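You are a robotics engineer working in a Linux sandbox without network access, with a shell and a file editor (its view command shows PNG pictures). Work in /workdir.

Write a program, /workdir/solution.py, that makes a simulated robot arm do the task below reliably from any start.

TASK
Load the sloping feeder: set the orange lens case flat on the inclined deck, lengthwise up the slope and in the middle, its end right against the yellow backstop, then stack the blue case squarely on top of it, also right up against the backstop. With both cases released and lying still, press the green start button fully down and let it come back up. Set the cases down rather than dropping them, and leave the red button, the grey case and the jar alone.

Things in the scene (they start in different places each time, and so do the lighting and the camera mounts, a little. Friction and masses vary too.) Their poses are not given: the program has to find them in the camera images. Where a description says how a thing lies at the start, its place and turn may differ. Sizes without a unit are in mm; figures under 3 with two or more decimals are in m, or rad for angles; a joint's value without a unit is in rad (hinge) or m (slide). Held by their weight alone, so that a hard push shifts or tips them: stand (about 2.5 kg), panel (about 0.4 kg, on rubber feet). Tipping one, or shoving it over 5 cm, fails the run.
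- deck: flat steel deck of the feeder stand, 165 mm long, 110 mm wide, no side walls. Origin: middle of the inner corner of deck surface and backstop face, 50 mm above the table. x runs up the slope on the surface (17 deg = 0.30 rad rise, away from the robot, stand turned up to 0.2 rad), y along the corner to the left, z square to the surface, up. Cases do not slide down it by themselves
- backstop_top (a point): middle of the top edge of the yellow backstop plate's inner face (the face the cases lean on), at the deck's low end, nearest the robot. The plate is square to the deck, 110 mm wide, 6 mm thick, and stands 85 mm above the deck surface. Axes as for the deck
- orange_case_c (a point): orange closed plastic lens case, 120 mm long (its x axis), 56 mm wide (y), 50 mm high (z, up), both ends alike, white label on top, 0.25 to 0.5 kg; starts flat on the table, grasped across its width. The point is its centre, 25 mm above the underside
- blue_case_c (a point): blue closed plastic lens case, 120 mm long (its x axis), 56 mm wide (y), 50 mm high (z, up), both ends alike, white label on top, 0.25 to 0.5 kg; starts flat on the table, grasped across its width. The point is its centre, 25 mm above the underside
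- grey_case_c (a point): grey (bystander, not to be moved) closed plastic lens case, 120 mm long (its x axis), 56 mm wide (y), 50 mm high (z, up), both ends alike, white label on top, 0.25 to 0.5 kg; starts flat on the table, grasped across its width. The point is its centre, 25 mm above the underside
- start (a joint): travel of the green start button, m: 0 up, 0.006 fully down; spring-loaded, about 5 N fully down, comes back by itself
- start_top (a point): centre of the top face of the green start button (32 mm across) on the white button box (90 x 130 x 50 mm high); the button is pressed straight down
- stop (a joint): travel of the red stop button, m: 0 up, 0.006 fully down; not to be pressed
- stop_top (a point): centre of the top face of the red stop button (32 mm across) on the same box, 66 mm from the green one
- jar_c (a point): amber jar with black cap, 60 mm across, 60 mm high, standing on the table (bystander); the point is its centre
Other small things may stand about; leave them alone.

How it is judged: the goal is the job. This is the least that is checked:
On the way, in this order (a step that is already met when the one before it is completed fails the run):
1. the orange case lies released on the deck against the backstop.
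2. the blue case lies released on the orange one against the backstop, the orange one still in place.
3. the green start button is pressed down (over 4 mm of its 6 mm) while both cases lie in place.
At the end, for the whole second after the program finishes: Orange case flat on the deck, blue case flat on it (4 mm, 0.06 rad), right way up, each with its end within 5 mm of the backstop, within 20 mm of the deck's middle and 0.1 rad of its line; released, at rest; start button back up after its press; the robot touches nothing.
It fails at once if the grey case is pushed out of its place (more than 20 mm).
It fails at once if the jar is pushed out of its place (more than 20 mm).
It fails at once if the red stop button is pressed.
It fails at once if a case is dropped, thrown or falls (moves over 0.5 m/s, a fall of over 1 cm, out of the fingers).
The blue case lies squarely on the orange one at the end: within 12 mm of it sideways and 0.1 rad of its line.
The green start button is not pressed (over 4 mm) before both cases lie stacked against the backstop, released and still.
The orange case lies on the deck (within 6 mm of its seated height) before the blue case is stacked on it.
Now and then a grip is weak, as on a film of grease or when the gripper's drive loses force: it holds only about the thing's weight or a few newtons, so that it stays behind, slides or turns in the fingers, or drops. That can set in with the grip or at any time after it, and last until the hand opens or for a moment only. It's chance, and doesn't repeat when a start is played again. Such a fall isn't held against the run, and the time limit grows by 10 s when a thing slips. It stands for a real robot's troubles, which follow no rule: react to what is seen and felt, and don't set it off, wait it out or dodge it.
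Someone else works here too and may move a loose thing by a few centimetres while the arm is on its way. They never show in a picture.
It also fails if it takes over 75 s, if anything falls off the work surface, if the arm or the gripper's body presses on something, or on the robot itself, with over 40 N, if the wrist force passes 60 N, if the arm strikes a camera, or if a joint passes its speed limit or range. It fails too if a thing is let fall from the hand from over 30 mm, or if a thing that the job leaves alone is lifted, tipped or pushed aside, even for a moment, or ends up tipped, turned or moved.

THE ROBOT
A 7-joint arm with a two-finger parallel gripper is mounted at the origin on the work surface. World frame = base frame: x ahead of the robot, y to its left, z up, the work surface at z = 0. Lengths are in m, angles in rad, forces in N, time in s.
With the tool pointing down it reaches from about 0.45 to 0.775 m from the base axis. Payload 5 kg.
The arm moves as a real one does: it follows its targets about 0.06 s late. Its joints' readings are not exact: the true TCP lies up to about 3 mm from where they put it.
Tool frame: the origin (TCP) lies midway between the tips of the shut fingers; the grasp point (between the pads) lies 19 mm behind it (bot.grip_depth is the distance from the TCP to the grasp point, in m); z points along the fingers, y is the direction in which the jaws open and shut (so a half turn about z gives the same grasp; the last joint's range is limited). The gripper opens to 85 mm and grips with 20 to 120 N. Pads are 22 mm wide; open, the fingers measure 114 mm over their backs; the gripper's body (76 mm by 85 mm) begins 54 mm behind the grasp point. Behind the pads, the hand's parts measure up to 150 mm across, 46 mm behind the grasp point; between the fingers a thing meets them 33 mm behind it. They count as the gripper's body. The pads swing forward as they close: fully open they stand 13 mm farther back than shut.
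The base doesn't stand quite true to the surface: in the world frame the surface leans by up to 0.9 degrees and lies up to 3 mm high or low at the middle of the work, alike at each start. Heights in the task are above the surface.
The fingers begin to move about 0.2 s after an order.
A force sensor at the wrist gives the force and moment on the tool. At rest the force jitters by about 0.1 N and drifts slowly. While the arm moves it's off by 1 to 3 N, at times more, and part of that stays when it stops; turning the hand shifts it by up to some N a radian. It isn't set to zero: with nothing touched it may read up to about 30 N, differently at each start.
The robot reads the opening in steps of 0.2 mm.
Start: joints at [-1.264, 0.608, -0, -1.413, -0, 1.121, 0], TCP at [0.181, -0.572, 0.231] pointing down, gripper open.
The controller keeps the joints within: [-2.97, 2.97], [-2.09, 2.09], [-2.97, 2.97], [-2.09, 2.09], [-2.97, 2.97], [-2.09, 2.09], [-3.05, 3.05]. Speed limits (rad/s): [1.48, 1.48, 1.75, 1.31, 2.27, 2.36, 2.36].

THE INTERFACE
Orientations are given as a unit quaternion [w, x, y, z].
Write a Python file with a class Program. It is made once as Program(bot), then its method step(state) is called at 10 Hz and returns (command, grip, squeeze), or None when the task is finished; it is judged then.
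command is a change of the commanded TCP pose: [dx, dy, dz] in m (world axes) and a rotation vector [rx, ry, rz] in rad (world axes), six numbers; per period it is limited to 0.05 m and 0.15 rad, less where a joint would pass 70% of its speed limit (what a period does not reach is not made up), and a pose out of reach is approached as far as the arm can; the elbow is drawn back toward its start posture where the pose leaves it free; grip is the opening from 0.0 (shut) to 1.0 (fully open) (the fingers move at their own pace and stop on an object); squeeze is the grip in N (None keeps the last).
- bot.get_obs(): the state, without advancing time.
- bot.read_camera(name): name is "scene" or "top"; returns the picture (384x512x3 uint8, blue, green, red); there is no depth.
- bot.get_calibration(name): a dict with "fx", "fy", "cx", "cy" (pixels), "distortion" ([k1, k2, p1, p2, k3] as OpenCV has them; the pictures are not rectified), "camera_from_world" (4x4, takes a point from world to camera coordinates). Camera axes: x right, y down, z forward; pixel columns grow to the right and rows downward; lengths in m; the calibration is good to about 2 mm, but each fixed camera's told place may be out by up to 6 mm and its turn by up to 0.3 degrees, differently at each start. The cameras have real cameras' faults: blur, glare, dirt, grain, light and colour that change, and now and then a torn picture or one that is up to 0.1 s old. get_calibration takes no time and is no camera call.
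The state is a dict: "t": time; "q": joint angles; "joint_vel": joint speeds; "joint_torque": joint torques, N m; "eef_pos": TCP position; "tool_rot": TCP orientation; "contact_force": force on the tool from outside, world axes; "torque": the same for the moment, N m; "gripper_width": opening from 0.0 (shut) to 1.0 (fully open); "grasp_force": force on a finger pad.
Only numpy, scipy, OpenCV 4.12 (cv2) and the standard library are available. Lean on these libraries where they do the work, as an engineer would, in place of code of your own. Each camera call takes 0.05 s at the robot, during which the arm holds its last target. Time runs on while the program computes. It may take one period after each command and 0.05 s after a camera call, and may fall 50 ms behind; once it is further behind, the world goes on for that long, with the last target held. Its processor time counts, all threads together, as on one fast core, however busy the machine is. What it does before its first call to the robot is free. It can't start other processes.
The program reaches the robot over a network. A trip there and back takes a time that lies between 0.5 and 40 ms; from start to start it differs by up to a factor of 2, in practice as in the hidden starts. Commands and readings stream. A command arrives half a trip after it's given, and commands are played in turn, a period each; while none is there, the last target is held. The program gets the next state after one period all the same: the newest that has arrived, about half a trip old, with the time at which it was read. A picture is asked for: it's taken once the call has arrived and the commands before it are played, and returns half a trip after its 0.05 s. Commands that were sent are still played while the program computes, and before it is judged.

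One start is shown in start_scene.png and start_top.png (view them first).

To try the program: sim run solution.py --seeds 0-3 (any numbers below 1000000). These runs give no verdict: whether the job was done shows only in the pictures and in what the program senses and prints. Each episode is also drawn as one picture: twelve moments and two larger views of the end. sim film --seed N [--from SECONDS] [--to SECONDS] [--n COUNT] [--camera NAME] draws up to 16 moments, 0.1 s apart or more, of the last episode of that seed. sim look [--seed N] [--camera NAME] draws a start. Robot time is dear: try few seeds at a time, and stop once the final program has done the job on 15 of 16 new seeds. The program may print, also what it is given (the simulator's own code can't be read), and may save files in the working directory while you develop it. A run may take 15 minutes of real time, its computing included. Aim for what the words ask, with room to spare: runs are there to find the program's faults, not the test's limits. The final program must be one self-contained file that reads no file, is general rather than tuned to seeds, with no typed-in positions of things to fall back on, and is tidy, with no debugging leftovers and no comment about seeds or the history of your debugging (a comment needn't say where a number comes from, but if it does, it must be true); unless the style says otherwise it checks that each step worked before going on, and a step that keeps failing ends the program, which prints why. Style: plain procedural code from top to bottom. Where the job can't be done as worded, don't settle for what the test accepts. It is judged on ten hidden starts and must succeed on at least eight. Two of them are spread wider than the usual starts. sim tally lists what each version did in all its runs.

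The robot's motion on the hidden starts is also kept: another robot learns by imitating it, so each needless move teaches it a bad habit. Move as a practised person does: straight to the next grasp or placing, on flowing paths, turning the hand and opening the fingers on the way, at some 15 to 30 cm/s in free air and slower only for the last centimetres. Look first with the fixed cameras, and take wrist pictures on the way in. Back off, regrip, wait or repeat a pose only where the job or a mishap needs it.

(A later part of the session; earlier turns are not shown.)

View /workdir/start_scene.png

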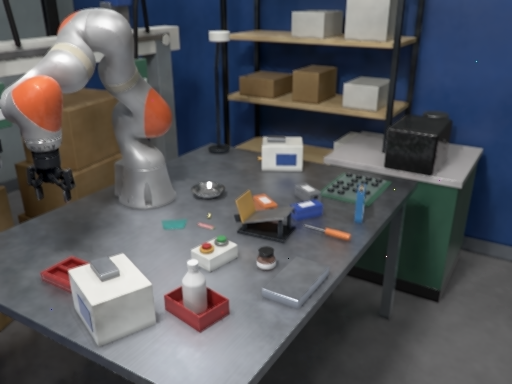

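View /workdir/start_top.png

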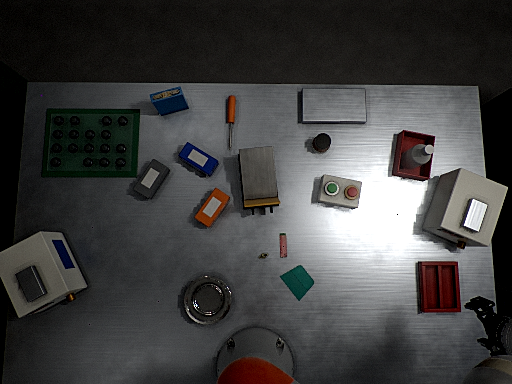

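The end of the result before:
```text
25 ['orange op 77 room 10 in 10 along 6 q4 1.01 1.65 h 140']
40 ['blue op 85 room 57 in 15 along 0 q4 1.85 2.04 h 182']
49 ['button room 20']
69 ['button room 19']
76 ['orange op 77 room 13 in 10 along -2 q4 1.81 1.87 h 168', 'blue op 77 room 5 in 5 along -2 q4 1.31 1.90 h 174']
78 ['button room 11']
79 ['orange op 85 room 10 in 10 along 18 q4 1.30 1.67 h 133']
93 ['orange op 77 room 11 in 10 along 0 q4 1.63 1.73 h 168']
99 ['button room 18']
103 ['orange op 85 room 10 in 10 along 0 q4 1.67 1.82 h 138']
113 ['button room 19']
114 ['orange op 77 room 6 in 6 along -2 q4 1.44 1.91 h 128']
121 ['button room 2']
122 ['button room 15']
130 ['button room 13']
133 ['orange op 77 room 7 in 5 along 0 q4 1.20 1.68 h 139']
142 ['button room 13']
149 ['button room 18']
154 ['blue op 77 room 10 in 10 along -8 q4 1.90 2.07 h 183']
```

```bash
cd /workdir; cat > e8.py <<'E'
exec(open('ed.py').read())
rep('''@ path[:, :3, :3]
    return path
''','''@ path[:, :3, :3]

    # Midway, the path bends in or out to keep the elbow from folding up or stretching out.
    span = np.linalg.norm(wrist_from_shoulder(path), axis=1)
    path[:, :3, 3] += ((np.clip(span, 0.44, 0.79) - span) * np.sin(np.pi * progress))[:, None] * outward
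    return path
''')
rep("def joint_angles(",'''def wrist_from_shoulder(tools):
    return tools[:, :3, 3] - WRIST_TO_TCP * tools[:, :3, 2] - SHOULDER * UP


def joint_angles(''')
rep("(tools[:, :3, 3] - WRIST_TO_TCP * tools[:, :3, 2] - SHOULDER * UP).T","wrist_from_shoulder(tools).T")
save()
E
python3 e8.py; sh mkdev.sh; for s in 114 133 76 121 154; do sim run dev.py --seeds $s | grep -v -e survey -e find_deck -e find_button -e check_deck; done; sim tally | tail -2
```

```text
seed 114: ran (27.41 s, 0.52 s of it while the program computed)
  peaks (forces smoothed over 0.04 s; joint_speed as a share of its limit): {'wrist_N': 20.04, 'joint_speed': 0.5}
  printed:
    {'top': array([-4.9, -5.2,  0. ]), 'scene': array([-0.4,  5.7, 11.3])}
    4.5 confirm_case orange [ 5. -2. -7.] m 0.92 vis 0.85
    4.6 confirm_case orange [  5.  -2. -10.] m 0.89 vis 0.81
    8.8 creep [-0. -0. -1.] went 30.4 None
    11.5 measure_grip orange [ -2.   0. -28.] m 0.96 vis 0.67
    13.0 creep [-0.8 -0.1 -0.6] went 12.0 [4.7 0.9 4.8]
    13.5 creep [ 0.3  0.  -1. ] went 1.7 [-0.6  1.1 12. ]
    13.9 check_stack orange [-1.  0.  7.] m 0.92 vis 0.73
    15.9 confirm_case blue [  5.   2. -38.] m 0.90 vis 1.00
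    16.0 confirm_case blue [  5.  -1. -16.] m 0.90 vis 0.98
    19.0 measure_grip blue [ -1.   7. 101.] m 0.94 vis 0.69
    20.5 creep [-0.8 -0.1 -0.6] went 13.0 None
    20.7 creep [-1.  -0.1 -0.3] went -0.2 [8.2 1.1 5.3]
    21.3 creep [ 0.3  0.  -1. ] went 2.4 [-6.2 -0.1 19. ]
    21.6 check_stack orange [-2. -0. 44.] m 0.93 vis 0.67
    21.6 check_stack blue [ 1. 10. 28.] m 0.92 vis 0.71
    23.4 press_start green [-2.  3.] m 0.99 vis 1.00
    both cases are loaded and the start button has been pressed
    done at 25.8
    FINAL blue gap,y,yaw [ -1.3  -2.8 -14.4] 0.93 1.00
    saved 22
seed 114 drawn, picture: /workdir/pics/film_23_114.png
1 run
seed 133: ran (41.34 s, 1.36 s of it while the program computed)
  peaks (forces smoothed over 0.04 s; joint_speed as a share of its limit): {'wrist_N': 5.89, 'joint_speed': 0.33}; upsets: ['orange_case was moved 21 mm at 3.5 s']
  printed:
    {'top': array([3.3, 2.3, 0. ]), 'scene': array([2.9, 2.2, 0.7])}
    4.7 confirm_case orange [-8.  7. -4.] m 0.91 vis 0.41
    4.8 confirm_case orange [-13. -19.   2.] m 0.93 vis 0.39
    4.8 confirm_case orange [-13. -14. -43.] m 0.94 vis 0.39
    4.9 confirm_case orange [-15. -14. -58.] m 0.94 vis 0.39
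    5.0 confirm_case orange [-14. -14. -60.] m 0.94 vis 0.39
    the orange case is no longer where it was; trying again
    7.5 find_case_again orange [ -2.   2. 104.] m 0.91 vis 1.00
    7.5 find_case_again orange [ 1.  2. 96.] m 0.98 vis 1.00
    9.4 confirm_case orange [ -8.   6. -12.] m 0.91 vis 0.25
    9.4 confirm_case orange [-8.  5. -2.] m 0.93 vis 0.24
    9.4 confirm_case orange [-8.  5. -1.] m 0.93 vis 0.16
    11.3 creep [-0. -0. -1.] went 10.4 [-0.8  1.6  7.4]
    the hand met something at the orange case; trying again
    14.1 find_case_again blue [-1.  0.  7.] m 0.96 vis 1.00
    14.1 find_case_again blue [ -1.  -0. -17.] m 0.99 vis 1.00
    14.1 find_case_again orange [ -2.   2. 104.] m 0.90 vis 1.00
    14.1 find_case_again orange [ 1.  2. 96.] m 0.98 vis 1.00
    16.6 confirm_case orange [-9.  7. -7.] m 0.91 vis 0.25
    16.6 confirm_case orange [-8.  5. -3.] m 0.93 vis 0.24
    16.6 confirm_case orange [-8.  5. -3.] m 0.93 vis 0.16
    18.5 creep [-0. -0. -1.] went 10.4 [-0.5  2.1  7.2]
    the hand met something at the orange case; trying again
    21.3 find_case_again blue [-1.  0.  3.] m 0.96 vis 1.00
    21.3 find_case_again blue [ -1.  -0. -18.] m 0.99 vis 1.00
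    21.3 find_case_again orange [ -2.   2. 104.] m 0.90 vis 1.00
    21.3 find_case_again orange [ 1.  2. 94.] m 0.98 vis 1.00
    23.7 confirm_case orange [-9.  6.  3.] m 0.90 vis 0.25
    23.8 confirm_case orange [-8.  4. -6.] m 0.91 vis 0.24
    25.7 creep [-0. -0. -1.] went 10.4 [-1.9  0.8  6.8]
    the hand met something at the orange case; trying again
    28.5 find_case_again blue [-1.  0.  3.] m 0.96 vis 1.00
    28.5 find_case_again blue [ -1.  -0. -18.] m 0.99 vis 1.00
    28.5 find_case_again orange [ -2.   2. 102.] m 0.91 vis 1.00
    28.5 find_case_again orange [ 1.  2. 94.] m 0.98 vis 1.00
    30.9 confirm_case orange [-9.  6. -7.] m 0.91 vis 0.25
    31.0 confirm_case orange [ -9.   5. -28.] m 0.93 vis 0.24
    31.0 confirm_case orange [ -9.   5. -25.] m 0.93 vis 0.16
    32.9 creep [-0. -0. -1.] went 10.4 [-0.6  0.6  7.9]
    the hand met something at the orange case; trying again
    35.7 find_case_again blue [-1.  0.  4.] m 0.96 vis 1.00
    35.7 find_case_again blue [ -1.  -0. -18.] m 0.99 vis 1.00
    35.7 find_case_again orange [-2.  2. 99.] m 0.91 vis 1.00
    35.7 find_case_again orange [ 1.  2. 95.] m 0.98 vis 1.00
    38.1 confirm_case orange [ -8.   4. -33.] m 0.90 vis 0.25
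    38.1 confirm_case orange [-8.  4.  4.] m 0.92 vis 0.24
    40.0 creep [-0. -0. -1.] went 10.4 [-1.1  2.3  6.9]
    stopped: too many mishaps, the last: the hand met something at the orange case
    saved 23
seed 133 drawn, picture: /workdir/pics/film_24_133.png
1 run
seed 76: ran (30.46 s, 0.5 s of it while the program computed)
  peaks (forces smoothed over 0.04 s; joint_speed as a share of its limit): {'wrist_N': 22.25, 'joint_speed': 0.59}; upsets: ['orange_case was moved 20 mm at 3.9 s']
  printed:
    {'top': array([1.6, 4.4, 0. ]), 'scene': array([1.5, 4.3, 6.5])}
    4.9 confirm_case orange [  4.  -0. -26.] m 0.94 vis 0.87
    4.9 confirm_case orange [ -1. -18. -33.] m 0.93 vis 0.87
    5.0 confirm_case orange [ -1. -18. -33.] m 0.93 vis 0.87
    the orange case has been moved by 18 mm; following it
    6.6 creep [-0. -0. -1.] went 6.4 None
    10.1 measure_grip orange [-6.  2. -1.] m 0.96 vis 0.63
    11.7 creep [-0.8 -0.1 -0.6] went 11.6 [5.4 0.5 3.7]
    12.9 creep [ 0.3  0.  -1. ] went 5.9 [-8.4  0.3 24.5]
    13.3 check_stack orange [-3.  0.  7.] m 0.94 vis 0.67
    15.0 confirm_case blue [  1.   1. -17.] m 0.87 vis 0.47
    15.1 confirm_case blue [ 2.  5. 39.] m 0.86 vis 0.46
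    19.3 creep [-0. -0. -1.] went 30.4 None
    21.6 measure_grip blue [-4.  7. 50.] m 0.95 vis 0.70
    23.2 creep [-0.8 -0.1 -0.6] went 11.6 [5.1 0.5 4.5]
    24.0 creep [ 0.3  0.  -1. ] went 3.6 [-7.6 -0.7 22.7]
    24.3 check_stack orange [-3. -1. -0.] m 0.97 vis 0.67
    24.3 check_stack blue [-2.  8. 13.] m 0.95 vis 0.71
    26.4 press_start green [-2. -1.] m 0.98 vis 1.00
    both cases are loaded and the start button has been pressed
    done at 28.8
    FINAL blue gap,y,yaw [  0.3  -0.6 -13.1] 0.96 1.00
    saved 24
seed 76 drawn, picture: /workdir/pics/film_25_76.png
1 run
seed 121: ran (26.98 s, 0.51 s of it while the program computed)
  peaks (forces smoothed over 0.04 s; joint_speed as a share of its limit): {'wrist_N': 20.72, 'joint_speed': 0.51}; upsets: ['orange_case was moved 15 mm at 4.0 s']
  printed:
    {'top': array([-3.3, -3.4,  0. ]), 'scene': array([7.3, 6. , 2.6])}
    4.9 confirm_case orange [ 2. -2. 23.] m 0.96 vis 1.00
    5.0 confirm_case orange [ -4. -16. -19.] m 0.95 vis 0.95
    5.0 confirm_case orange [ -4. -16. -15.] m 0.95 vis 0.95
    the orange case has been moved by 15 mm; following it
    6.6 creep [-0. -0. -1.] went 6.4 None
    9.9 measure_grip orange [-5.  6. 30.] m 0.97 vis 0.68
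    11.4 creep [-0.8 -0.  -0.6] went 10.6 [5.9 0.6 4.5]
    12.4 creep [ 0.3  0.  -1. ] went 4.6 [-7.7  2.  22.5]
    12.7 check_stack orange [-1. -0. 13.] m 0.93 vis 0.69
    15.0 confirm_case blue [-3.  0. -2.] m 0.95 vis 1.00
    15.1 confirm_case blue [-3.  2.  3.] m 0.97 vis 0.95
    18.2 measure_grip blue [ -1.   7. 108.] m 0.96 vis 0.68
    19.7 creep [-0.8 -0.  -0.6] went 13.0 None
    19.9 creep [-1.  -0.  -0.3] went 0.2 [6.3 1.9 3.6]
    20.7 creep [ 0.3  0.  -1. ] went 3.7 [-5.6  0.4 11.4]
    21.1 check_stack orange [-1. -0. 32.] m 0.94 vis 0.65
    21.1 check_stack blue [ 1.  9. 22.] m 0.91 vis 0.72
    22.9 press_start green [0. 2.] m 0.98 vis 1.00
    both cases are loaded and the start button has been pressed
    done at 25.4
    FINAL blue gap,y,yaw [-0.3 -3.2 -0.3] 0.93 1.00
    saved 25
seed 121 drawn, picture: /workdir/pics/film_26_121.png
1 run
seed 154: ran (26.08 s, 0.47 s of it while the program computed)
  peaks (forces smoothed over 0.04 s; joint_speed as a share of its limit): {'wrist_N': 19.02, 'joint_speed': 0.57}
  printed:
    {'top': array([-4.9,  2.5,  0. ]), 'scene': array([ 6.1,  3.5, -0.7])}
    4.8 confirm_case orange [-3.  2. 23.] m 0.96 vis 0.96
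    4.8 confirm_case orange [-3.  2. 25.] m 0.95 vis 0.93
    8.3 measure_grip orange [-13.  -2. -10.] m 0.94 vis 0.70
    9.7 creep [-0.8  0.1 -0.6] went 13.0 None
    9.9 creep [-0.9  0.1 -0.3] went 0.1 [4.3 0.1 3.7]
    10.7 creep [ 0.3 -0.  -1. ] went 3.7 [-3.4  0.7  7. ]
    11.1 check_stack orange [-14.  -2.  34.] m 0.93 vis 0.75
    12.9 confirm_case blue [-1. -2. -1.] m 0.96 vis 0.20
    13.0 confirm_case blue [-1. -3. -7.] m 0.96 vis 0.20
    14.2 creep [-0. -0. -1.] went 6.4 None
    16.8 measure_grip blue [-6.  7. 56.] m 0.93 vis 0.71
    18.2 creep [-0.8  0.1 -0.6] went 13.0 None
    18.6 creep [-0.9  0.1 -0.3] went 1.6 [ 5.3 -1.   3.3]
    19.4 creep [ 0.3 -0.  -1. ] went 3.5 [-7.6  0.7 23.1]
    19.7 check_stack orange [-13.  -2.  33.] m 0.94 vis 0.71
    19.7 check_stack blue [-7.  7. -0.] m 0.91 vis 0.74
    22.0 press_start green [-2. -5.] m 0.98 vis 1.00
    both cases are loaded and the start button has been pressed
    done at 24.5
    FINAL blue gap,y,yaw [-0.4 -1.  -0.4] 0.96 1.00
    saved 26
seed 154 drawn, picture: /workdir/pics/film_27_154.png
1 run
version 10, dev.py: 5 runs, on seeds 76,114,121,133,154; peak wrist force 22 N, highest fall 0 mm, largest shift of a thing to be left alone 0 mm
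The program as it stands hasn't run.
```

```bash
cd /workdir; cat > t13.py <<'E'
import sys; sys.argv=['',23]
from show import *
np.set_printoptions(precision=1,suppress=True)
w=dict(D['world']); w['orange']=[T for who,idx,c,T,r in D['fits'] if who=='find_case_again' and c=='orange'][1]
r=NS(bot=NS(grip_depth=.0187)); g,op,held=choose_grasp(r,w,'orange',0)
print(op,clearance(g,hand_points(op),obstacles(w,('orange',))),'\n',np.linalg.inv(w['orange'])@g*1e3)
print('case in deck',(np.linalg.inv(w['deck'])@w['orange'])[:3,3]*1e3,heading(w['orange']),heading(w['deck']))
for h in (0,.01,.02,.03): print(h,clearance(shifted(g,h*UP),hand_points(op),obstacles(w,('orange',)))*1e3)
v,im,st=view([i for i,p in enumerate(D['pics']) if p[0]=='top'][1]); cv2.imwrite('v0.png',cv2.resize(im[110:220,200:310],None,fx=8,fy=8,interpolation=cv2.INTER_CUBIC))
E
python3 t13.py; python3 tr.py 23 10.6 11.4; sim film --seed 133 --from 10.8 --to 11.3 --n 2
```

View /workdir/v0.png

```text
0.07 -0.004837526751988515 
 [[ 1000.    -0.    -0.    -0.]
 [    0. -1000.    -0.     5.]
 [    0.     0. -1000.   -11.]
 [    0.     0.     0.  1000.]]
case in deck [102.4 116.2 -58.1] 0.09591117588609477 0.03255880150045783
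0 -4.837526751988515
0.01 -4.528708492670654
0.02 -2.5583665653833645
0.03 3.3996645441224453
10.63 [686.7  88.7  39.5] next [686.7  88.8  38.2] F [ 0.2 -0.5  0.2] M [-9.8 -3.6  1.3] w 70.0/70 g 0.0
10.73 [686.7  88.7  38.7] next [686.7  88.8  37.4] F [ 0.4 -0.4  0.5] M [-7.  -3.2  1.6] w 70.0/70 g 0.0
10.83 [686.7  88.7  37.9] next [686.7  88.8  36.6] F [ 0.1 -0.2  0.4] M [-8.7 -2.3  0.2] w 70.0/70 g 0.0
10.93 [686.7  88.7  37.1] next [686.7  88.8  35.8] F [ 0.2 -0.2  0.2] M [-9.4 -4.5  0.1] w 70.0/70 g 0.0
11.03 [686.7  88.8  36.3] next [686.7  88.8  35. ] F [-0.1 -0.2  0.2] M [-8.1 -4.4 -0.8] w 70.0/70 g 0.0
11.13 [686.7  88.7  35.5] next [686.7  88.8  34.2] F [-0.3 -0.4  1. ] M [-8.9 -3.1 -1.2] w 70.0/70 g 0.0
11.23 [686.7  88.8  34.8] next [686.7  88.8  35. ] F [-1.1  1.5  5.1] M [-7.7 11.5 -6.4] w 70.0/70 g 0.0
11.33 [686.7  89.   34.6] next [686.7  88.8  38.5] F [-0.7  2.   2.3] M [11.2  8.3 -2.7] w 70.0/70 g 0.0
picture: /workdir/pics/part_0_133.png
```

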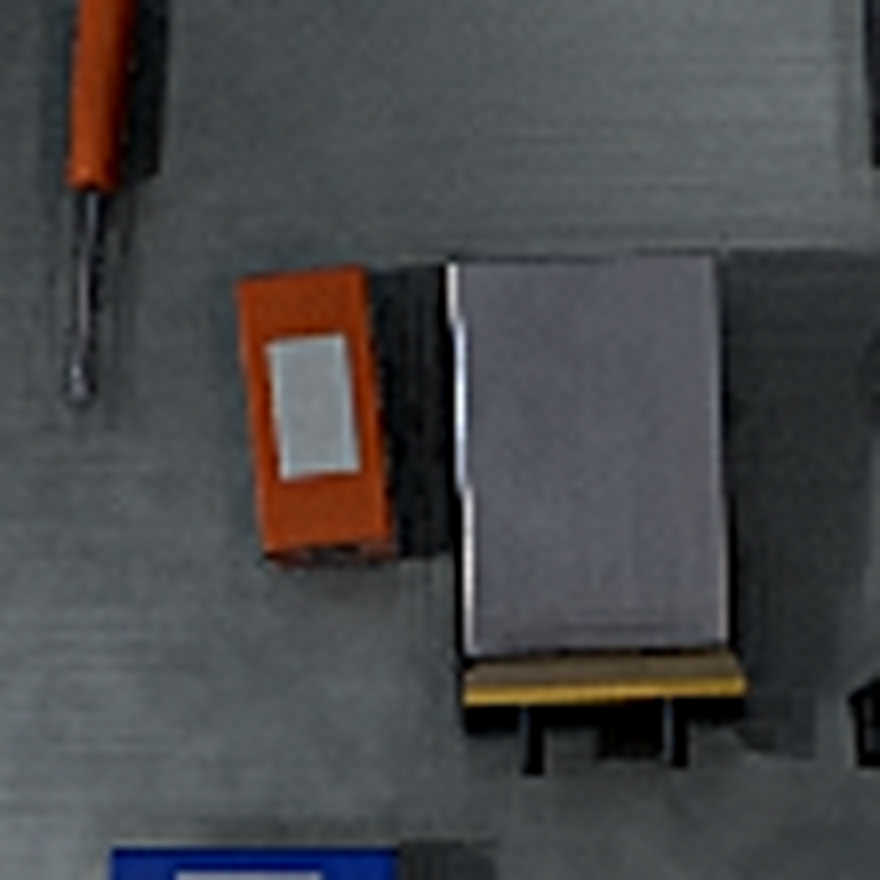

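```bash
cd /workdir; cat > e9.py <<'E'
exec(open('ed.py').read())
func("choose_grasp",'''
def choose_grasp(robot, world, colour, level):
    """The grasp that best keeps the hand clear of other things and the joints at ease, here and on the deck.

    Returns the tool pose, the opening and the case's pose in the tool frame once it is held.
    """
    case, seat = world[colour], seat_pose(world, level)
    flip, lean, along, across, shallow = np.array(list(itertools.product(
        (0, np.pi), (0, 0.12, 0.24), np.linspace(-0.03, 0.03, 7), (0, -0.005, 0.005), (0, 0.008, 0.016)))).T
    grips, frames = np.tile(np.eye(4), (2, len(flip), 1, 1))
    grips[:, :3, :3] = Rotation.from_euler("YX", np.column_stack([lean, np.full_like(lean, np.pi)])).as_matrix()
    grips[:, :3, 3] = robot.bot.grip_depth * (grips[:, :3, 2] + UP) + (GRASP_HEIGHT - CASE[2] / 2) * UP
    grips[:, 0, 3] += along
    grips[:, 2, 3] += shallow
    frames[:, :3, :3] = Rotation.from_rotvec(np.outer(flip, UP)).as_matrix()
    frames[:, 1, 3] = across
    tools = case @ frames @ grips
    turn = Rotation.from_matrix((np.linalg.inv(seat) @ case @ frames)[:, :3, :3]).magnitude()
    cost = (0.002 * turn + 0.003 * lean + 0.13 * np.abs(along) + 0.05 * np.abs(across) + 0.15 * shallow
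            + 0.05 * (strain(tools) + strain(seat @ grips) + strain(seat @ pose(0.04 * UP) @ grips)))

    # The merit is the room on the tighter side of the fingers, less the cost; the most promising go first.
    boxes, plate, closed = obstacles(world, (colour,)), [(world["deck"], *PLATE_BOX)], hand_points(CASE[1])
    best_merit, best_room, best = -np.inf, None, None
    for opening in (FULL_OPENING, 0.077, 0.070):
        points, inside = hand_points(opening), (opening - CASE[1]) / 2 - np.abs(across)
        for i in np.argsort(cost - inside):
            if inside[i] - cost[i] <= best_merit:
                break
            room = min(inside[i], clearance(tools[i], points, boxes) - robot.wariness)
            if room - cost[i] > best_merit and clearance(seat @ grips[i], closed, plate) > 0.008:
                best_merit, best_room, best = room - cost[i], room, (tools[i], opening, np.linalg.inv(grips[i]))
    if best_room + robot.wariness < -0.004:
        raise Failure(f"there is no room for the fingers beside the {colour} case")
    return best
''')
a=s.index("    # If the case's place is in doubt"); b=s.index("    yield from follow(robot, line(robot.target, grasp), 0.15")
s=s[:a]+'''    # In doubt or in a tight spot the tips feel their way past the case's top, and on while it gets tighter.
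    _, (_, _, tip) = hand_boxes(opening)[1]
    height = CASE[2] / 2 - np.linalg.inv(held)[2, 3] + tip + 0.011 * abs(held[0, 2]) + 0.003
    room_on_entry, room = clearance(np.array([shifted(grasp, (height - 0.007) * normal), grasp]),
                                    hand_points(opening), obstacles(world, (colour,)))
    if not sure or room < 0.007 or opening < FULL_OPENING:
        yield from follow(robot, line(robot.target, shifted(grasp, height * normal)), 0.1, 0.04, 0.01)
        distance = height - 0.002 if room < min(0.007, room_on_entry - 0.001) else 0.006
        if (yield from creep(robot, -normal, distance, 0.008, TOUCH_FORCE)) is not None:
            robot.wariness += 0.004 * (room < 0.007)
            raise Mishap(f"the hand met something at the {colour} case")
'''+s[b:]
rep("min(in_sight, in_sight_before) > 0.4 and abs(turn)","min(in_sight, in_sight_before) > 0.3 and abs(turn)")
rep("            rest_force=None,","            wariness=0.0,  # extra distance kept from things after touching one\n            rest_force=None,")
save()
E
python3 e9.py; sed -i 's/r=NS(bot=NS(grip_depth=.0187));/import time;t0=time.time();r=NS(wariness=0,bot=NS(grip_depth=.0187));/; s/^print(op,/print(time.time()-t0,op,/' t13.py; python3 t13.py; python3 t9.py; python3 t12.py | grep -v "\['button"; sh mkdev.sh;  sim run dev.py --seeds 133 | grep -v -e survey -e find_deck -e find_button -e check_deck
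```

```text
397 [(-0.5, np.int64(0)), (0, np.int64(0)), (0.003, np.int64(1)), (0.006, np.int64(2)), (0.01, np.int64(3))]
40 ['blue op 85 room 57 in 15 along 0 q4 1.85 2.04 h 182']
76 ['blue op 77 room 5 in 5 along -2 q4 1.31 1.90 h 174']
114 ['orange op 85 room 9 in 10 along -2 q4 1.44 1.91 h 135']
133 ['orange op 77 room 7 in 5 along 0 q4 1.20 1.68 h 139']
154 ['blue op 85 room 16 in 14 along -32 q4 1.86 2.04 h 183']
seed 133: ran (6.31 s, 0.52 s of it while the program computed)
  peaks (forces smoothed over 0.04 s; joint_speed as a share of its limit): {'wrist_N': 1.89, 'joint_speed': 0.29}; upsets: ['orange_case was moved 21 mm at 3.5 s']
  printed:
    {'top': array([3.3, 2.3, 0. ]), 'scene': array([2.9, 2.2, 0.7])}
    4.7 confirm_case orange [-8.  7. -4.] m 0.91 vis 0.41
    4.8 confirm_case orange [-14. -14. -51.] m 0.93 vis 0.39
    4.8 confirm_case orange [-14. -13. -49.] m 0.93 vis 0.39
    the orange case has been moved by 21 mm; following it
    stopped: there is no room for the fingers beside the orange case
    saved 27
seed 133 drawn, picture: /workdir/pics/film_28_133.png
1 run
Traceback (most recent call last):
  File "/workdir/t13.py", line 5, in <module>
    import time;t0=time.time();r=NS(wariness=0,bot=NS(grip_depth=.0187)); g,op,held=choose_grasp(r,w,'orange',0)
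                                                                                    ~~~~~~~~~~~~^^^^^^^^^^^^^^^^
  File "/workdir/solution.py", line 593, in choose_grasp
    raise Failure(f"there is no room for the fingers beside the {colour} case")
solution.Failure: there is no room for the fingers beside the orange case
```

```bash
cd /workdir; wc -l solution.py; cat > t14.py <<'E'
import sys; sys.argv=['',23]
from show import *
np.set_printoptions(precision=1,suppress=True)
w=dict(D['world']); w['orange']=[T for who,idx,c,T,r in D['fits'] if who=='find_case_again' and c=='orange'][1]
for op in(.07,.077):
 for lean in (-.24,0,.24):
  for sh in (0,.008,.016):
    print(op,lean,sh,np.array([clearance(w['orange']@pose((a,0,-.011+sh+.0187))@pose(pitch=lean,roll=np.pi)@pose((0,0,.0187)),hand_points(op),obstacles(w,('orange',))) for a in np.linspace(-.04,.04,9)])*1e3)
E
python3 t14.py
```

```text
1042 solution.py
0.07 -0.24 0 [ -7.3 -10.  -11.1 -10.9 -10.3  -9.7  -9.   -8.6  -8. ]
0.07 -0.24 0.008 [-4.4 -3.8 -5.6 -8.5 -9.3 -9.7 -9.  -8.4 -7.8]
0.07 -0.24 0.016 [-4.4 -3.8 -3.1 -2.5 -3.8 -6.8 -7.9 -8.4 -7.8]
0.07 0 0 [-10.1 -10.6 -10.  -10.5  -9.8  -9.2  -8.6  -7.9  -7.3]
0.07 0 0.008 [-5.4 -8.3 -8.8 -8.9 -8.7 -9.2 -8.6 -7.9 -7.3]
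0.07 0 0.016 [-3.2 -3.5 -3.6 -6.6 -7.5 -7.1 -7.4 -7.7 -7.3]
0.07 0.24 0 [-10.7 -10.1  -9.4  -9.9  -9.3  -8.7  -8.   -7.4  -6.8]
0.07 0.24 0.008 [-9.6 -9.  -9.3 -8.8 -8.2 -8.7 -8.  -7.4 -6.8]
0.07 0.24 0.016 [-5.  -7.9 -8.3 -7.7 -7.5 -7.5 -6.9 -7.1 -6.8]
0.077 -0.24 0 [ -7.9  -8.1 -11.  -12.9 -13.8 -13.2 -12.6 -11.9 -11.5]
0.077 -0.24 0.008 [ -7.9  -7.3  -6.6  -6.3  -9.3 -11.1 -12.6 -11.9 -11.3]
0.077 -0.24 0.016 [ -4.4  -6.4  -6.6  -6.   -5.4  -4.7  -7.5  -9.4 -11.3]
0.077 0 0 [-10.9 -12.9 -12.3 -12.8 -12.2 -12.7 -12.1 -11.4 -10.8]
0.077 0 0.008 [ -7.6  -7.   -9.2 -11.7 -11.  -11.5 -10.9 -11.4 -10.8]
0.077 0 0.016 [ -5.8  -6.1  -6.3  -5.7  -7.4 -10.4  -8.  -10.3  -8.6]
0.077 0.24 0 [-13.1 -12.4 -12.9 -12.3 -11.7 -12.1 -11.5 -10.8 -10.2]
0.077 0.24 0.008 [-10.7 -12.4 -11.8 -11.2 -11.6 -11.  -10.4 -10.8 -10.2]
0.077 0.24 0.016 [ -6.4  -6.   -9.  -11.2 -10.5  -8.6 -10.4  -5.2  -8.2]
```

```bash
cd /workdir; cat > e10.py <<'E'
exec(open('ed.py').read())
s=s.replace("0.058","0.055")
rep('''    # The merit is the room on the tighter side of the fingers, less the cost; the most promising go first.
''','''    def merit(room):
        return room - 3 * np.maximum(0.004 - room, 0)

    # What counts is the room on the tighter side of the fingers; the most promising grasps are tried first.
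''')
rep('''        for i in np.argsort(cost - inside):
            if inside[i] - cost[i] <= best_merit:''','''        for i in np.argsort(cost - merit(inside)):
            if merit(inside[i]) - cost[i] <= best_merit:''')
rep("if room - cost[i] > best_merit and","if merit(room) - cost[i] > best_merit and")
rep("best_merit, best_room, best = room - cost[i], room, (tools[i], opening, np.linalg.inv(grips[i]))","best_merit, best_room = merit(room) - cost[i], room\n                best = tools[i], opening, np.linalg.inv(grips[i])")
save()
E
python3 e10.py; python3 t13.py;  sh mkdev.sh;  sim run dev.py --seeds 133 | grep -v -e survey -e find_deck -e find_button -e check_deck; grep -c '' solution.py; grep '^def \|^class ' solution.py | sort | uniq -d
```

```bash
cd /workdir; sed -n '560,1050p' solution.py
```

```text
0.1299736499786377 0.077 0.0010073857056406912 
 [[ 1000.    -0.    -0.   -30.]
 [    0. -1000.    -0.     5.]
 [    0.     0. -1000.     5.]
 [    0.     0.     0.  1000.]]
case in deck [102.4 116.2 -58.1] 0.09591117588609477 0.03255880150045783
0 1.0073857056406912
0.01 2.7800658507780436
0.02 8.122709365625882
0.03 10.678257860701361
seed 133: ran (27.43 s, 0.61 s of it while the program computed)
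  peaks (forces smoothed over 0.04 s; joint_speed as a share of its limit): {'wrist_N': 20.53, 'joint_speed': 0.59}; upsets: ['orange_case was moved 21 mm at 3.4 s']
  printed:
    {'top': array([3.3, 2.3, 0. ]), 'scene': array([2.9, 2.2, 0.7])}
    4.6 confirm_case orange [-8.  7. -4.] m 0.91 vis 0.42
    4.7 confirm_case orange [-14. -16. -32.] m 0.92 vis 0.39
    4.7 confirm_case orange [-14. -13. -43.] m 0.93 vis 0.39
    the orange case has been moved by 21 mm; following it
    6.7 creep [-0. -0. -1.] went 6.4 None
    8.8 measure_grip orange [ -4.   8. -44.] m 0.96 vis 0.82
    10.5 creep [-0.8 -0.  -0.6] went 11.9 [5.6 0.2 3.7]
    11.2 creep [ 0.3  0.  -1. ] went 2.8 [-7.7  0.4 22.3]
    11.5 check_stack orange [-3.  3.  7.] m 0.95 vis 0.85
    13.6 confirm_case blue [ 2.  2. 25.] m 0.96 vis 0.14
    13.7 confirm_case blue [ 1.  2. 24.] m 0.89 vis 0.12
    15.0 creep [-0. -0. -1.] went 6.4 None
    18.0 measure_grip blue [ 2. 10. 75.] m 0.92 vis 0.69
    19.5 creep [-0.8 -0.  -0.6] went 13.0 None
    19.9 creep [-1.  -0.  -0.3] went 2.6 [6.1 1.4 4.3]
    20.5 creep [ 0.3  0.  -1. ] went 2.5 [-4.9  0.6  9.3]
    20.8 check_stack orange [ -3.   3. -40.] m 0.96 vis 0.69
    20.8 check_stack blue [ 0. 12. 51.] m 0.89 vis 0.73
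    23.3 press_start green [-1.  2.] m 0.98 vis 1.00
    both cases are loaded and the start button has been pressed
    done at 25.8
    FINAL blue gap,y,yaw [ 0.8 -1.5 -5.4] 0.97 1.00
    saved 28
seed 133 drawn, picture: /workdir/pics/film_29_133.png
1 run
1046
```

```text

def choose_grasp(robot, world, colour, level):
    """The grasp that best keeps the hand clear of other things and the joints at ease, here and on the deck.

    Returns the tool pose, the opening and the case's pose in the tool frame once it is held.
    """
    case, seat = world[colour], seat_pose(world, level)
    flip, lean, along, across, shallow = np.array(list(itertools.product(
        (0, np.pi), (0, 0.12, 0.24), np.linspace(-0.03, 0.03, 7), (0, -0.005, 0.005), (0, 0.008, 0.016)))).T
    grips, frames = np.tile(np.eye(4), (2, len(flip), 1, 1))
    grips[:, :3, :3] = Rotation.from_euler("YX", np.column_stack([lean, np.full_like(lean, np.pi)])).as_matrix()
    grips[:, :3, 3] = robot.bot.grip_depth * (grips[:, :3, 2] + UP) + (GRASP_HEIGHT - CASE[2] / 2) * UP
    grips[:, 0, 3] += along
    grips[:, 2, 3] += shallow
    frames[:, :3, :3] = Rotation.from_rotvec(np.outer(flip, UP)).as_matrix()
    frames[:, 1, 3] = across
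    tools = case @ frames @ grips
    turn = Rotation.from_matrix((np.linalg.inv(seat) @ case @ frames)[:, :3, :3]).magnitude()
    cost = (0.002 * turn + 0.003 * lean + 0.13 * np.abs(along) + 0.05 * np.abs(across) + 0.15 * shallow
            + 0.05 * (strain(tools) + strain(seat @ grips) + strain(seat @ pose(0.04 * UP) @ grips)))

    def merit(room):
        return room - 3 * np.maximum(0.004 - room, 0)

    # What counts is the room on the tighter side of the fingers; the most promising grasps are tried first.
    boxes, plate, closed = obstacles(world, (colour,)), [(world["deck"], *PLATE_BOX)], hand_points(CASE[1])
    best_merit, best_room, best = -np.inf, None, None
    for opening in (FULL_OPENING, 0.077, 0.070):
        points, inside = hand_points(opening), (opening - CASE[1]) / 2 - np.abs(across)
        for i in np.argsort(cost - merit(inside)):
            if merit(inside[i]) - cost[i] <= best_merit:
                break
            room = min(inside[i], clearance(tools[i], points, boxes) - robot.wariness)
            if merit(room) - cost[i] > best_merit and clearance(seat @ grips[i], closed, plate) > 0.008:
                best_merit, best_room = merit(room) - cost[i], room
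                best = tools[i], opening, np.linalg.inv(grips[i])
    if best_room + robot.wariness < -0.004:
        raise Failure(f"there is no room for the fingers beside the {colour} case")
    return best


def between(start, end, positions, progress):
    """Poses at the given positions that turn from start to end as progress goes from 0 to 1."""
    path = np.tile(np.eye(4), (len(positions), 1, 1))
    path[:, :3, :3] = Slerp([0, 1], Rotation.from_matrix([start[:3, :3], end[:3, :3]]))(progress).as_matrix()
    path[:, :3, 3] = positions
    return path


def line(start, end):
    s = np.linspace(0, 1, 30)
    return between(start, end, start[:3, 3] + np.outer(s, end[:3, 3] - start[:3, 3]), s)


def arch(start, end, rise, fall):
    """A rounded path around the base that rises from start and comes straight down to end."""
    x, y, z = np.repeat([start[:3, 3], end[:3, 3]], 3, axis=0).T
    control = np.column_stack([np.hypot(x, y), np.arctan2(y, x), z + [0, 0.4 * rise, rise, fall, 0.4 * fall, 0]])
    s = np.linspace(0, 4, 81)
    radius, bearing, z = BSpline([0, 0, 0, 1, 2, 3, 4, 4, 4], control, 2)(s).T
    progress = 0.5 - 0.5 * np.cos(np.pi * np.clip((s - 1) / 2, 0, 1))
    outward = np.column_stack([np.cos(bearing), np.sin(bearing), 0 * z])
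    path = between(start, end, radius[:, None] * outward + z[:, None] * UP, progress)

    # The hand turns the way that keeps the last joint in its range.
    q7 = joint_angles(path)[:, 5]
    wound = np.unwrap(q7)[-1] - q7[-1]
    path[:, :3, :3] = Rotation.from_rotvec(np.outer(wound * progress, UP)).as_matrix() @ path[:, :3, :3]

    # Midway, the path bends in or out to keep the elbow from folding up or stretching out.
    span = np.linalg.norm(wrist_from_shoulder(path), axis=1)
    path[:, :3, 3] += ((np.clip(span, 0.44, 0.79) - span) * np.sin(np.pi * progress))[:, None] * outward
    return path


def route(start, end, points, boxes, rise, fall, margin=0.02):
    """The lowest arch, with at least the given rise and fall, that keeps the points clear of the boxes."""
    for extra in np.arange(0, 0.2, 0.015):
        height = min(start[2, 3] + rise, end[2, 3] + fall) + extra
        path = arch(start, end, max(rise, height - start[2, 3]), max(fall, height - end[2, 3]))
        room = clearance(path[::2], points, boxes)
        from_start, from_end = (np.linalg.norm(path[::2, :3, 3] - T[:3, 3], axis=1) for T in (start, end))
        wanted = np.minimum(room[0] + 0.3 * np.maximum(from_start - 0.06, 0), room[-1] + 0.2 * np.maximum(from_end - 0.03, 0))
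        if np.all(room > np.minimum(wanted, margin) - 0.003):
            break
    return path


def timed(path, speed, entry_speed, exit_speed):
    """The path's pose at each period, within limits on speed, acceleration and joint speed."""
    steps = np.diff(path[:, :3, 3], axis=0)
    length = np.linalg.norm(steps, axis=1) + 1e-9
    rotations = Rotation.from_matrix(path[:, :3, :3])
    turn = (rotations[1:] * rotations[:-1].inv()).magnitude()
    bend = np.linalg.norm(np.gradient(steps / length[:, None], axis=0), axis=1)
    joints = np.abs(np.diff(np.unwrap(joint_angles(path), axis=0), axis=0))
    least_time = np.max([length / speed, turn / 1.3, np.sqrt(length * bend / (1.5 * ACCELERATION)),
                         (joints / (0.6 * JOINT_SPEEDS)).max(1)], axis=0)
    effort = length + 0.08 * turn
    s = np.r_[0, np.cumsum(effort)]
    cap = np.r_[entry_speed, (effort / least_time)[1:], exit_speed]
    v = np.sqrt((cap ** 2 + 2 * ACCELERATION * np.abs(s[:, None] - s)).min(1))
    t = np.r_[0, np.cumsum(2 * effort / (v[1:] + v[:-1]))]
    ticks = np.linspace(0, t[-1], int(np.ceil(t[-1] / PERIOD)) + 1)[1:]
    poses = np.tile(np.eye(4), (len(ticks), 1, 1))
    poses[:, :3, :3] = Slerp(t, rotations)(ticks).as_matrix()
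    poses[:, :3, 3] = np.transpose([np.interp(ticks, t, axis) for axis in path[:, :3, 3].T])
    return poses


# ---------------------------------------------------------------- motion

def command(robot, target):
    turn = Rotation.from_matrix(target[:3, :3] @ robot.target[:3, :3].T).as_rotvec()
    change = np.r_[target[:3, 3] - robot.target[:3, 3], turn]
    robot.target = target
    return change, robot.opening / FULL_OPENING, SQUEEZE


def opening_now(robot):
    return robot.state["gripper_width"] * FULL_OPENING


def holding(robot):
    return robot.opening == 0 and 0.047 < opening_now(robot) < 0.064


def check_grip(robot):
    if robot.held is not None and not holding(robot):
        robot.held, robot.opening = None, FULL_OPENING
        raise Mishap("the case slipped out of the fingers")


def hold_still(robot, periods):
    for _ in range(periods):
        yield command(robot, robot.target)


def follow(robot, path, speed=SPEED, entry_speed=0.0, exit_speed=0.0, opening=None, periods_ahead=0, grip=None):
    """Move along a path; the fingers are sent to the given opening so many periods before its end.

    If the pad force strays from a given grip, the move stops short and False is returned.
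    """
    poses = timed(path, speed, entry_speed, exit_speed)
    passed = [robot.target] * 2
    for left, target in zip(range(len(poses), 0, -1), poses):
        if opening is not None and left <= periods_ahead:
            robot.opening = opening
        yield command(robot, target)
        if np.linalg.norm(robot.state["contact_force"] - robot.rest_force) > BUMP_FORCE:
            yield command(robot, passed[-2])
            raise Mishap("the hand bumped into something")
        check_grip(robot)
        if grip is not None and abs(robot.state["grasp_force"] - grip) > 1.5:
            return False
        passed.append(target)
    return True


def catch_up(robot):
    """Make up whatever part of the last move the controller left out."""
    goal = robot.target
    error = np.linalg.inv(goal) @ tool_pose(robot.state)
    if np.linalg.norm(error[:3, 3]) > 0.004 or Rotation.from_matrix(error[:3, :3]).magnitude() > 0.02:
        yield from hold_still(robot, 2)
        robot.target = tool_pose(robot.state)
        yield from follow(robot, line(robot.target, goal), 0.1)
        yield from hold_still(robot, 1)


def creep(robot, direction, distance, speed, threshold):
    """Move slowly until something is touched, then ease off. Returns the force felt, or None."""
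    forces = [robot.rest_force]
    for _ in range(int(np.ceil(distance / (speed * PERIOD)))):
        yield command(robot, shifted(robot.target, speed * PERIOD * direction))
        check_grip(robot)
        force = robot.state["contact_force"]
        if (np.median(forces, axis=0) - force) @ direction > threshold \
                or np.linalg.norm(force - robot.rest_force) > threshold + 4.0:
            ahead = (robot.target[:3, 3] - robot.state["eef_pos"]) @ direction
            yield command(robot, shifted(robot.target, -(ahead + 0.0002) * direction))
            return force - robot.rest_force
        forces.append(force)
    return None


def travel(robot, world, goal, opening, fall):
    """Take the empty hand over the things in its way to the goal, setting the fingers on the way."""
    boxes = obstacles(world)
    points = hand_points(max(robot.opening, opening))
    among_things = clearance(robot.target, points, boxes) < 0.02
    path = route(robot.target, goal, points, boxes, 0.06 if among_things else 0.0, fall)
    periods = len(timed(path, SPEED, 0.0, 0.04))
    yield from follow(robot, path, exit_speed=0.04, opening=opening, periods_ahead=max(periods - 4, 1))


def step_aside(robot, world, T):
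    """Swing the open hand out of the top camera's view of pose T and take both pictures."""
    bearing = np.arctan2(T[1, 3], T[0, 3]) - 0.5
    aside = pose((0.55 * np.cos(bearing), 0.55 * np.sin(bearing), 0.22), heading(robot.target), roll=np.pi)
    if np.linalg.norm(aside[:3, 3] - robot.target[:3, 3]) > 0.01:
        yield from follow(robot, route(robot.target, aside, hand_points(FULL_OPENING), obstacles(world), 0.09, 0.0))
    return look(robot, "top", 3), look(robot, "scene", 3)


# ---------------------------------------------------------------- the steps of the job

def confirm_case(robot, world, colour):
    """Compare the scene camera's view of a case with its view when the case's pose was last known.

    Returns the case's shift, or None if it has turned or gone, and whether it plainly lies where it did.
    """
    place = slid(world[colour])
    boxes = obstacles(world, (colour,)) + obstacles(robot.reference_world, (colour, "deck", "grey"))
    before, match_before, in_sight_before = fit([robot.reference], colour, CASE_SHAPE, place, (0, 0, 0), boxes)
    shifts = []
    for _ in range(PICTURE_TRIES):
        p, match, in_sight = track(look(robot, "scene"), colour, CASE_SHAPE, place, boxes, np.linspace(-0.4, 0.4, 3))
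        shift, turn = (p - before)[:2], (p - before)[2]
        if min(in_sight, in_sight_before) < 0.25 or match_before < 0.6:
            return np.zeros(2), False
        if np.hypot(*shift) < 0.009 and match > match_before - 0.25:
            return np.zeros(2), in_sight > 0.4 and np.hypot(*shift) < 0.007
        if min(match, match_before) > 0.75 and min(in_sight, in_sight_before) > 0.3 and abs(turn) < 0.2:
            if any(np.hypot(*(shift - other)) < 0.006 for other in shifts):
                return shift, False
            shifts.append(shift)
    return None, False


def pick(robot, world, level):
    """Grasp the case of this level across its width."""
    colour = STACK[level]
    while True:
        grasp, opening, held = choose_grasp(robot, world, colour, level)
        normal = world[colour][:3, 2]
        yield from travel(robot, world, shifted(grasp, HOVER * normal), opening, 0.03)
        shift, sure = confirm_case(robot, world, colour)
        if shift is not None:
            break
        count_mishap(robot, f"the {colour} case is no longer where it was")
        top, scene = yield from step_aside(robot, world, world[colour])
        world[colour] = find_case_again(top, scene, world, colour)
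        remember(robot, scene, world)
    yield from catch_up(robot)
    if shift.any():
        print(f"the {colour} case has been moved by {1000 * np.hypot(*shift):.0f} mm; following it")
        world[colour] = slid(world[colour])(shift)
        remember(robot, look(robot, "scene"), world)
        grasp, opening, held = choose_grasp(robot, world, colour, level)
        yield from follow(robot, line(robot.target, shifted(grasp, (HOVER - 0.012) * normal)), exit_speed=0.04,
                          opening=opening, periods_ahead=np.inf)
    for _ in range(8):
        if abs(opening_now(robot) - opening) > 0.003:
            yield from hold_still(robot, 1)

    # In doubt or in a tight spot the tips feel their way past the case's top, and on while it gets tighter.
    _, (_, _, tip) = hand_boxes(opening)[1]
    height = CASE[2] / 2 - np.linalg.inv(held)[2, 3] + tip + 0.011 * abs(held[0, 2]) + 0.003
    room_on_entry, room = clearance(np.array([shifted(grasp, (height - 0.007) * normal), grasp]),
                                    hand_points(opening), obstacles(world, (colour,)))
    if not sure or room < 0.007 or opening < FULL_OPENING:
        yield from follow(robot, line(robot.target, shifted(grasp, height * normal)), 0.1, 0.04, 0.01)
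        distance = height - 0.002 if room < min(0.007, room_on_entry - 0.001) else 0.006
        if (yield from creep(robot, -normal, distance, 0.008, TOUCH_FORCE)) is not None:
            robot.wariness += 0.004 * (room < 0.007)
            raise Mishap(f"the hand met something at the {colour} case")
    yield from follow(robot, line(robot.target, grasp), 0.15, 0.04, opening=0.0, periods_ahead=2)

    # A case gripped askew holds the fingers further apart than its width.
    for _ in range(10):
        yield from hold_still(robot, 1)
        if robot.state["grasp_force"] > 1.0 and -0.003 < opening_now(robot) - CASE[1] < 0.0009:
            robot.held = held
            return
    raise Mishap(f"the fingers did not close squarely on the {colour} case")


def measure_grip(robot, world, colour):
    """Look how the case sits in the fingers and update robot.held. Returns whether it sits level and high."""
    readings, as_planned = [], False
    for _ in range(PICTURE_TRIES):
        scene = look(robot, "scene")
        expected = tool_pose(robot.state) @ robot.held
        p, match, _ = track(scene, colour, CASE_SHAPE, slipped(expected), [], np.linspace(-0.9, 0.9, 7))
        if match > 0.75:
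            readings.append(p - [0, 0.004, 0])  # the picture lags the descending hand
            as_planned = readings[-1][1] > -0.006 and abs(readings[-1][2]) < 0.15
            if as_planned or len(readings) == 2:
                break
    if readings:
        along, height, pitch = readings[-1]
        along -= np.clip(along, -0.010, 0.006)  # a small reading says less than the plan of the grasp does
        robot.held = slipped(robot.held)((along, min(height, 0.0), 0.0) if as_planned else (along, height, pitch))
    world[colour] = tool_pose(robot.state) @ robot.held
    check_deck(scene, world)
    return as_planned


def feel_for_backstop(robot, upslope, normal):
    """Slide the held case down the slope, sinking a little at first. Returns whether the backstop was felt."""
    force = yield from creep(robot, -0.94 * upslope - 0.34 * normal, 0.013, 0.013, TOUCH_FORCE)
    if force is None:
        force = yield from creep(robot, -upslope, 0.022, 0.013, TOUCH_FORCE)
    for _ in range(4):
        if force is None:
            break
        if force @ normal < 0.7 * force @ upslope + 1.0:
            return True
        yield command(robot, shifted(robot.target, 0.002 * normal))  # it met its seat first
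        force = yield from creep(robot, -upslope, 0.022, 0.013, TOUCH_FORCE)
    return False


def set_down(robot, world, level, margin):
    """Carry the held case to its seat, feel for the backstop and then for the seat, and let go."""
    colour = STACK[level]
    deck = world["deck"]
    upslope, normal = deck[:3, 0], deck[:3, 2]

    def over_seat(gap, height):
        return seat_pose(world, level) @ pose((gap, 0, height)) @ np.linalg.inv(robot.held)

    hand = hand_points(CASE[1])
    points = np.vstack([hand, transform(robot.held, edge_points(-CASE / 2, CASE / 2))])
    boxes = obstacles(world, (colour,))
    on_feeder = clearance(world[colour], [[0, 0, 0]], obstacles(world, (*STACK, "grey"))) < CASE[2] * level + 0.03
    yield from follow(robot, route(robot.target, over_seat(0.025, margin), points, boxes,
                                   0.02 if on_feeder else 0.08, 0.01, margin - 0.009))
    for _ in range(3):
        grip = robot.state["grasp_force"]
        as_planned = measure_grip(robot, world, colour)
        if not as_planned:
            print(f"the {colour} case does not sit as grasped; going in with more room")
        yield from catch_up(robot)
        # A hand that would meet the backstop first sets the case down short of it, to be grasped anew.
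        short = next((gap for gap in np.arange(0, 0.05, 0.005)
                      if clearance(over_seat(gap, 0), hand, [(world["deck"], *PLATE_BOX)]) > 0.004), 0.05)
        gap, height = (0.013, 0.008) if as_planned else (0.016, 0.013)
        if (yield from follow(robot, line(robot.target, over_seat(short + gap, height)), 0.08, 0.0, 0.01, grip=grip)):
            break
        print("the grip has faltered; looking again")
    at_backstop = not short and (yield from feel_for_backstop(robot, upslope, normal))
    seated = (yield from creep(robot, -normal, 0.025, CREEP_SPEED, SEAT_FORCE)) is not None

    world[colour] = seat_pose(world, level) @ pose((short, 0, 0))
    robot.held, robot.opening = None, FULL_OPENING
    yield from hold_still(robot, 3)
    if not (at_backstop and seated):
        raise Mishap(f"the {colour} case may not lie against the backstop")


def check_stack(robot, world, count):
    """Look whether the released cases lie on their seats."""
    for _ in range(PICTURE_TRIES):
        scene = look(robot, "scene")
        good = True
        for colour in STACK[:count]:
            boxes = obstacles(world, (colour, "deck"))
            p, match, _ = fit([scene], colour, CASE_SHAPE, slipped(world[colour]), (0, 0, 0), boxes)
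            good &= match > 0.6 and np.abs(p[:2]).max() < 0.018 and abs(p[2]) < 0.18
        if good:
            return
    raise Mishap("the cases do not look well seated")


def take_stock(robot, world):
    """Let go, stand back and find the cases again. Returns how many lie in place."""
    if robot.opening < CASE[1]:
        robot.opening = FULL_OPENING
        yield from hold_still(robot, 3)
    top, scene = yield from step_aside(robot, world, world["deck"])
    lower, upper = STACK
    world[upper] = find_case_again(top, scene, world, upper)
    if np.linalg.norm((np.linalg.inv(world[lower]) @ world[upper])[:3, 3] - CASE[2] * UP) > 0.05:
        seen = {**world, lower: find_case_again(top, scene, world, lower)}
        if not (lies_in_place(world, 0) and lies_in_place(seen, 0)):  # else the arm knows its place better
            world[lower] = seen[lower]
    check_deck(scene, world)
    remember(robot, scene, world)
    return next((level for level in range(len(STACK)) if not lies_in_place(world, level)), len(STACK))


def press_start(robot, world):
    """Press the start button to its stop with the shut fingers and lift off again."""
    button = world["button"]
    yaws = heading(world["deck"]) + np.array([0, 0.5, -0.5, 1.0, -1.0, 1.5])
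    tools = np.array([button @ pose(yaw=yaw, roll=np.pi) for yaw in yaws])
    room = np.minimum(clearance(tools, hand_points(0.0), obstacles(world)), 0.025)
    touch = tools[np.argmax(room - 0.001 * np.abs(yaws - yaws[0]))]
    yield from travel(robot, world, shifted(touch, 0.03 * UP), 0.0, 0.04)
    for _ in range(3):
        p, match, in_sight = track(look(robot, "scene"), "green", BUTTON_SHAPE, slid(button), [])
        if match < 0.7 or in_sight < 0.6 or np.hypot(*p) < 0.014:
            break
    else:
        print("the button box has been moved")
        world["button"], touch = slid(button)(p), shifted(touch, (*p, 0))
        yield from follow(robot, line(robot.target, shifted(touch, 0.03 * UP)))
    yield from catch_up(robot)
    yield from follow(robot, line(robot.target, shifted(touch, 0.002 * UP)), 0.08, 0.04, 0.01)

    # The spring is felt over some millimetres, then the stop.
    felt = []
    while robot.target[2, 3] > touch[2, 3] - 0.013 and not (felt and felt[-1][1] > 8.0):
        speed = CREEP_SPEED if felt or robot.target[2, 3] < touch[2, 3] - 0.002 else 0.012
        yield command(robot, shifted(robot.target, -speed * PERIOD * UP))
        force = (robot.state["contact_force"] - robot.rest_force)[2]
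        if force > 2.0:
            felt.append((robot.state["eef_pos"][2], force))
    yield command(robot, shifted(robot.target, 0.001 * UP))
    yield from follow(robot, line(robot.target, shifted(touch, 0.04 * UP)), 0.12)
    if not felt or felt[-1][1] <= 8.0 or felt[0][0] - felt[-1][0] < 0.002:
        raise Mishap("the start button was not felt to go down")


def stayed_behind(robot, world, colour):
    """Whether the fingers slid off a case as they rose, so that it must still lie below them."""
    offset = (np.linalg.inv(world[colour]) @ robot.target)[:3, 3]
    on_the_table = world[colour][2, 3] < CASE[2]
    return on_the_table and opening_now(robot) < 0.047 and np.hypot(*offset[:2]) < 0.03 and offset[2] > 0.015


def count_mishap(robot, mishap):
    robot.mishaps += 1
    if robot.mishaps > MAX_MISHAPS:
        raise Failure(f"too many mishaps, the last: {mishap}")
    print(f"{mishap}; trying again")


def job(robot):
    world = None
    while world is None:
        try:
            world = survey(robot)
        except Mishap as mishap:
            count_mishap(robot, mishap)

    loaded, margin, unsure = 0, 0.032, False
    while loaded < len(STACK) or unsure:
        try:
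            if unsure:
                loaded = yield from take_stock(robot, world)
                unsure = False
                continue
            if robot.held is None:
                yield from pick(robot, world, loaded)
            yield from set_down(robot, world, loaded, margin)
            check_stack(robot, world, loaded + 1)
            loaded += 1
        except Mishap as mishap:
            count_mishap(robot, mishap)
            if robot.held is not None:
                margin += 0.025
            else:
                unsure = not stayed_behind(robot, world, STACK[min(loaded, 1)])

    while True:
        try:
            yield from press_start(robot, world)
            break
        except Mishap as mishap:
            count_mishap(robot, mishap)
    print("both cases are loaded and the start button has been pressed")


class Program:
    def __init__(self, bot):
        self.robot = SimpleNamespace(
            bot=bot, state=None, mishaps=0,
            target=None, opening=FULL_OPENING,  # what was last commanded
            held=None,  # the held case's pose in the tool frame
            wariness=0.0,  # extra distance kept from things after touching one
            rest_force=None,  # the wrist force with nothing touched
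            camera_shift={"top": np.zeros(3), "scene": np.zeros(3)},
            reference=None, reference_world=None)
        self.commands = job(self.robot)

    def step(self, state):
        self.robot.state = state
        if self.robot.target is None:
            self.robot.target = tool_pose(state)
        try:
            return next(self.commands, None)
        except Failure as failure:
            print(f"stopped: {failure}")
            return None
```

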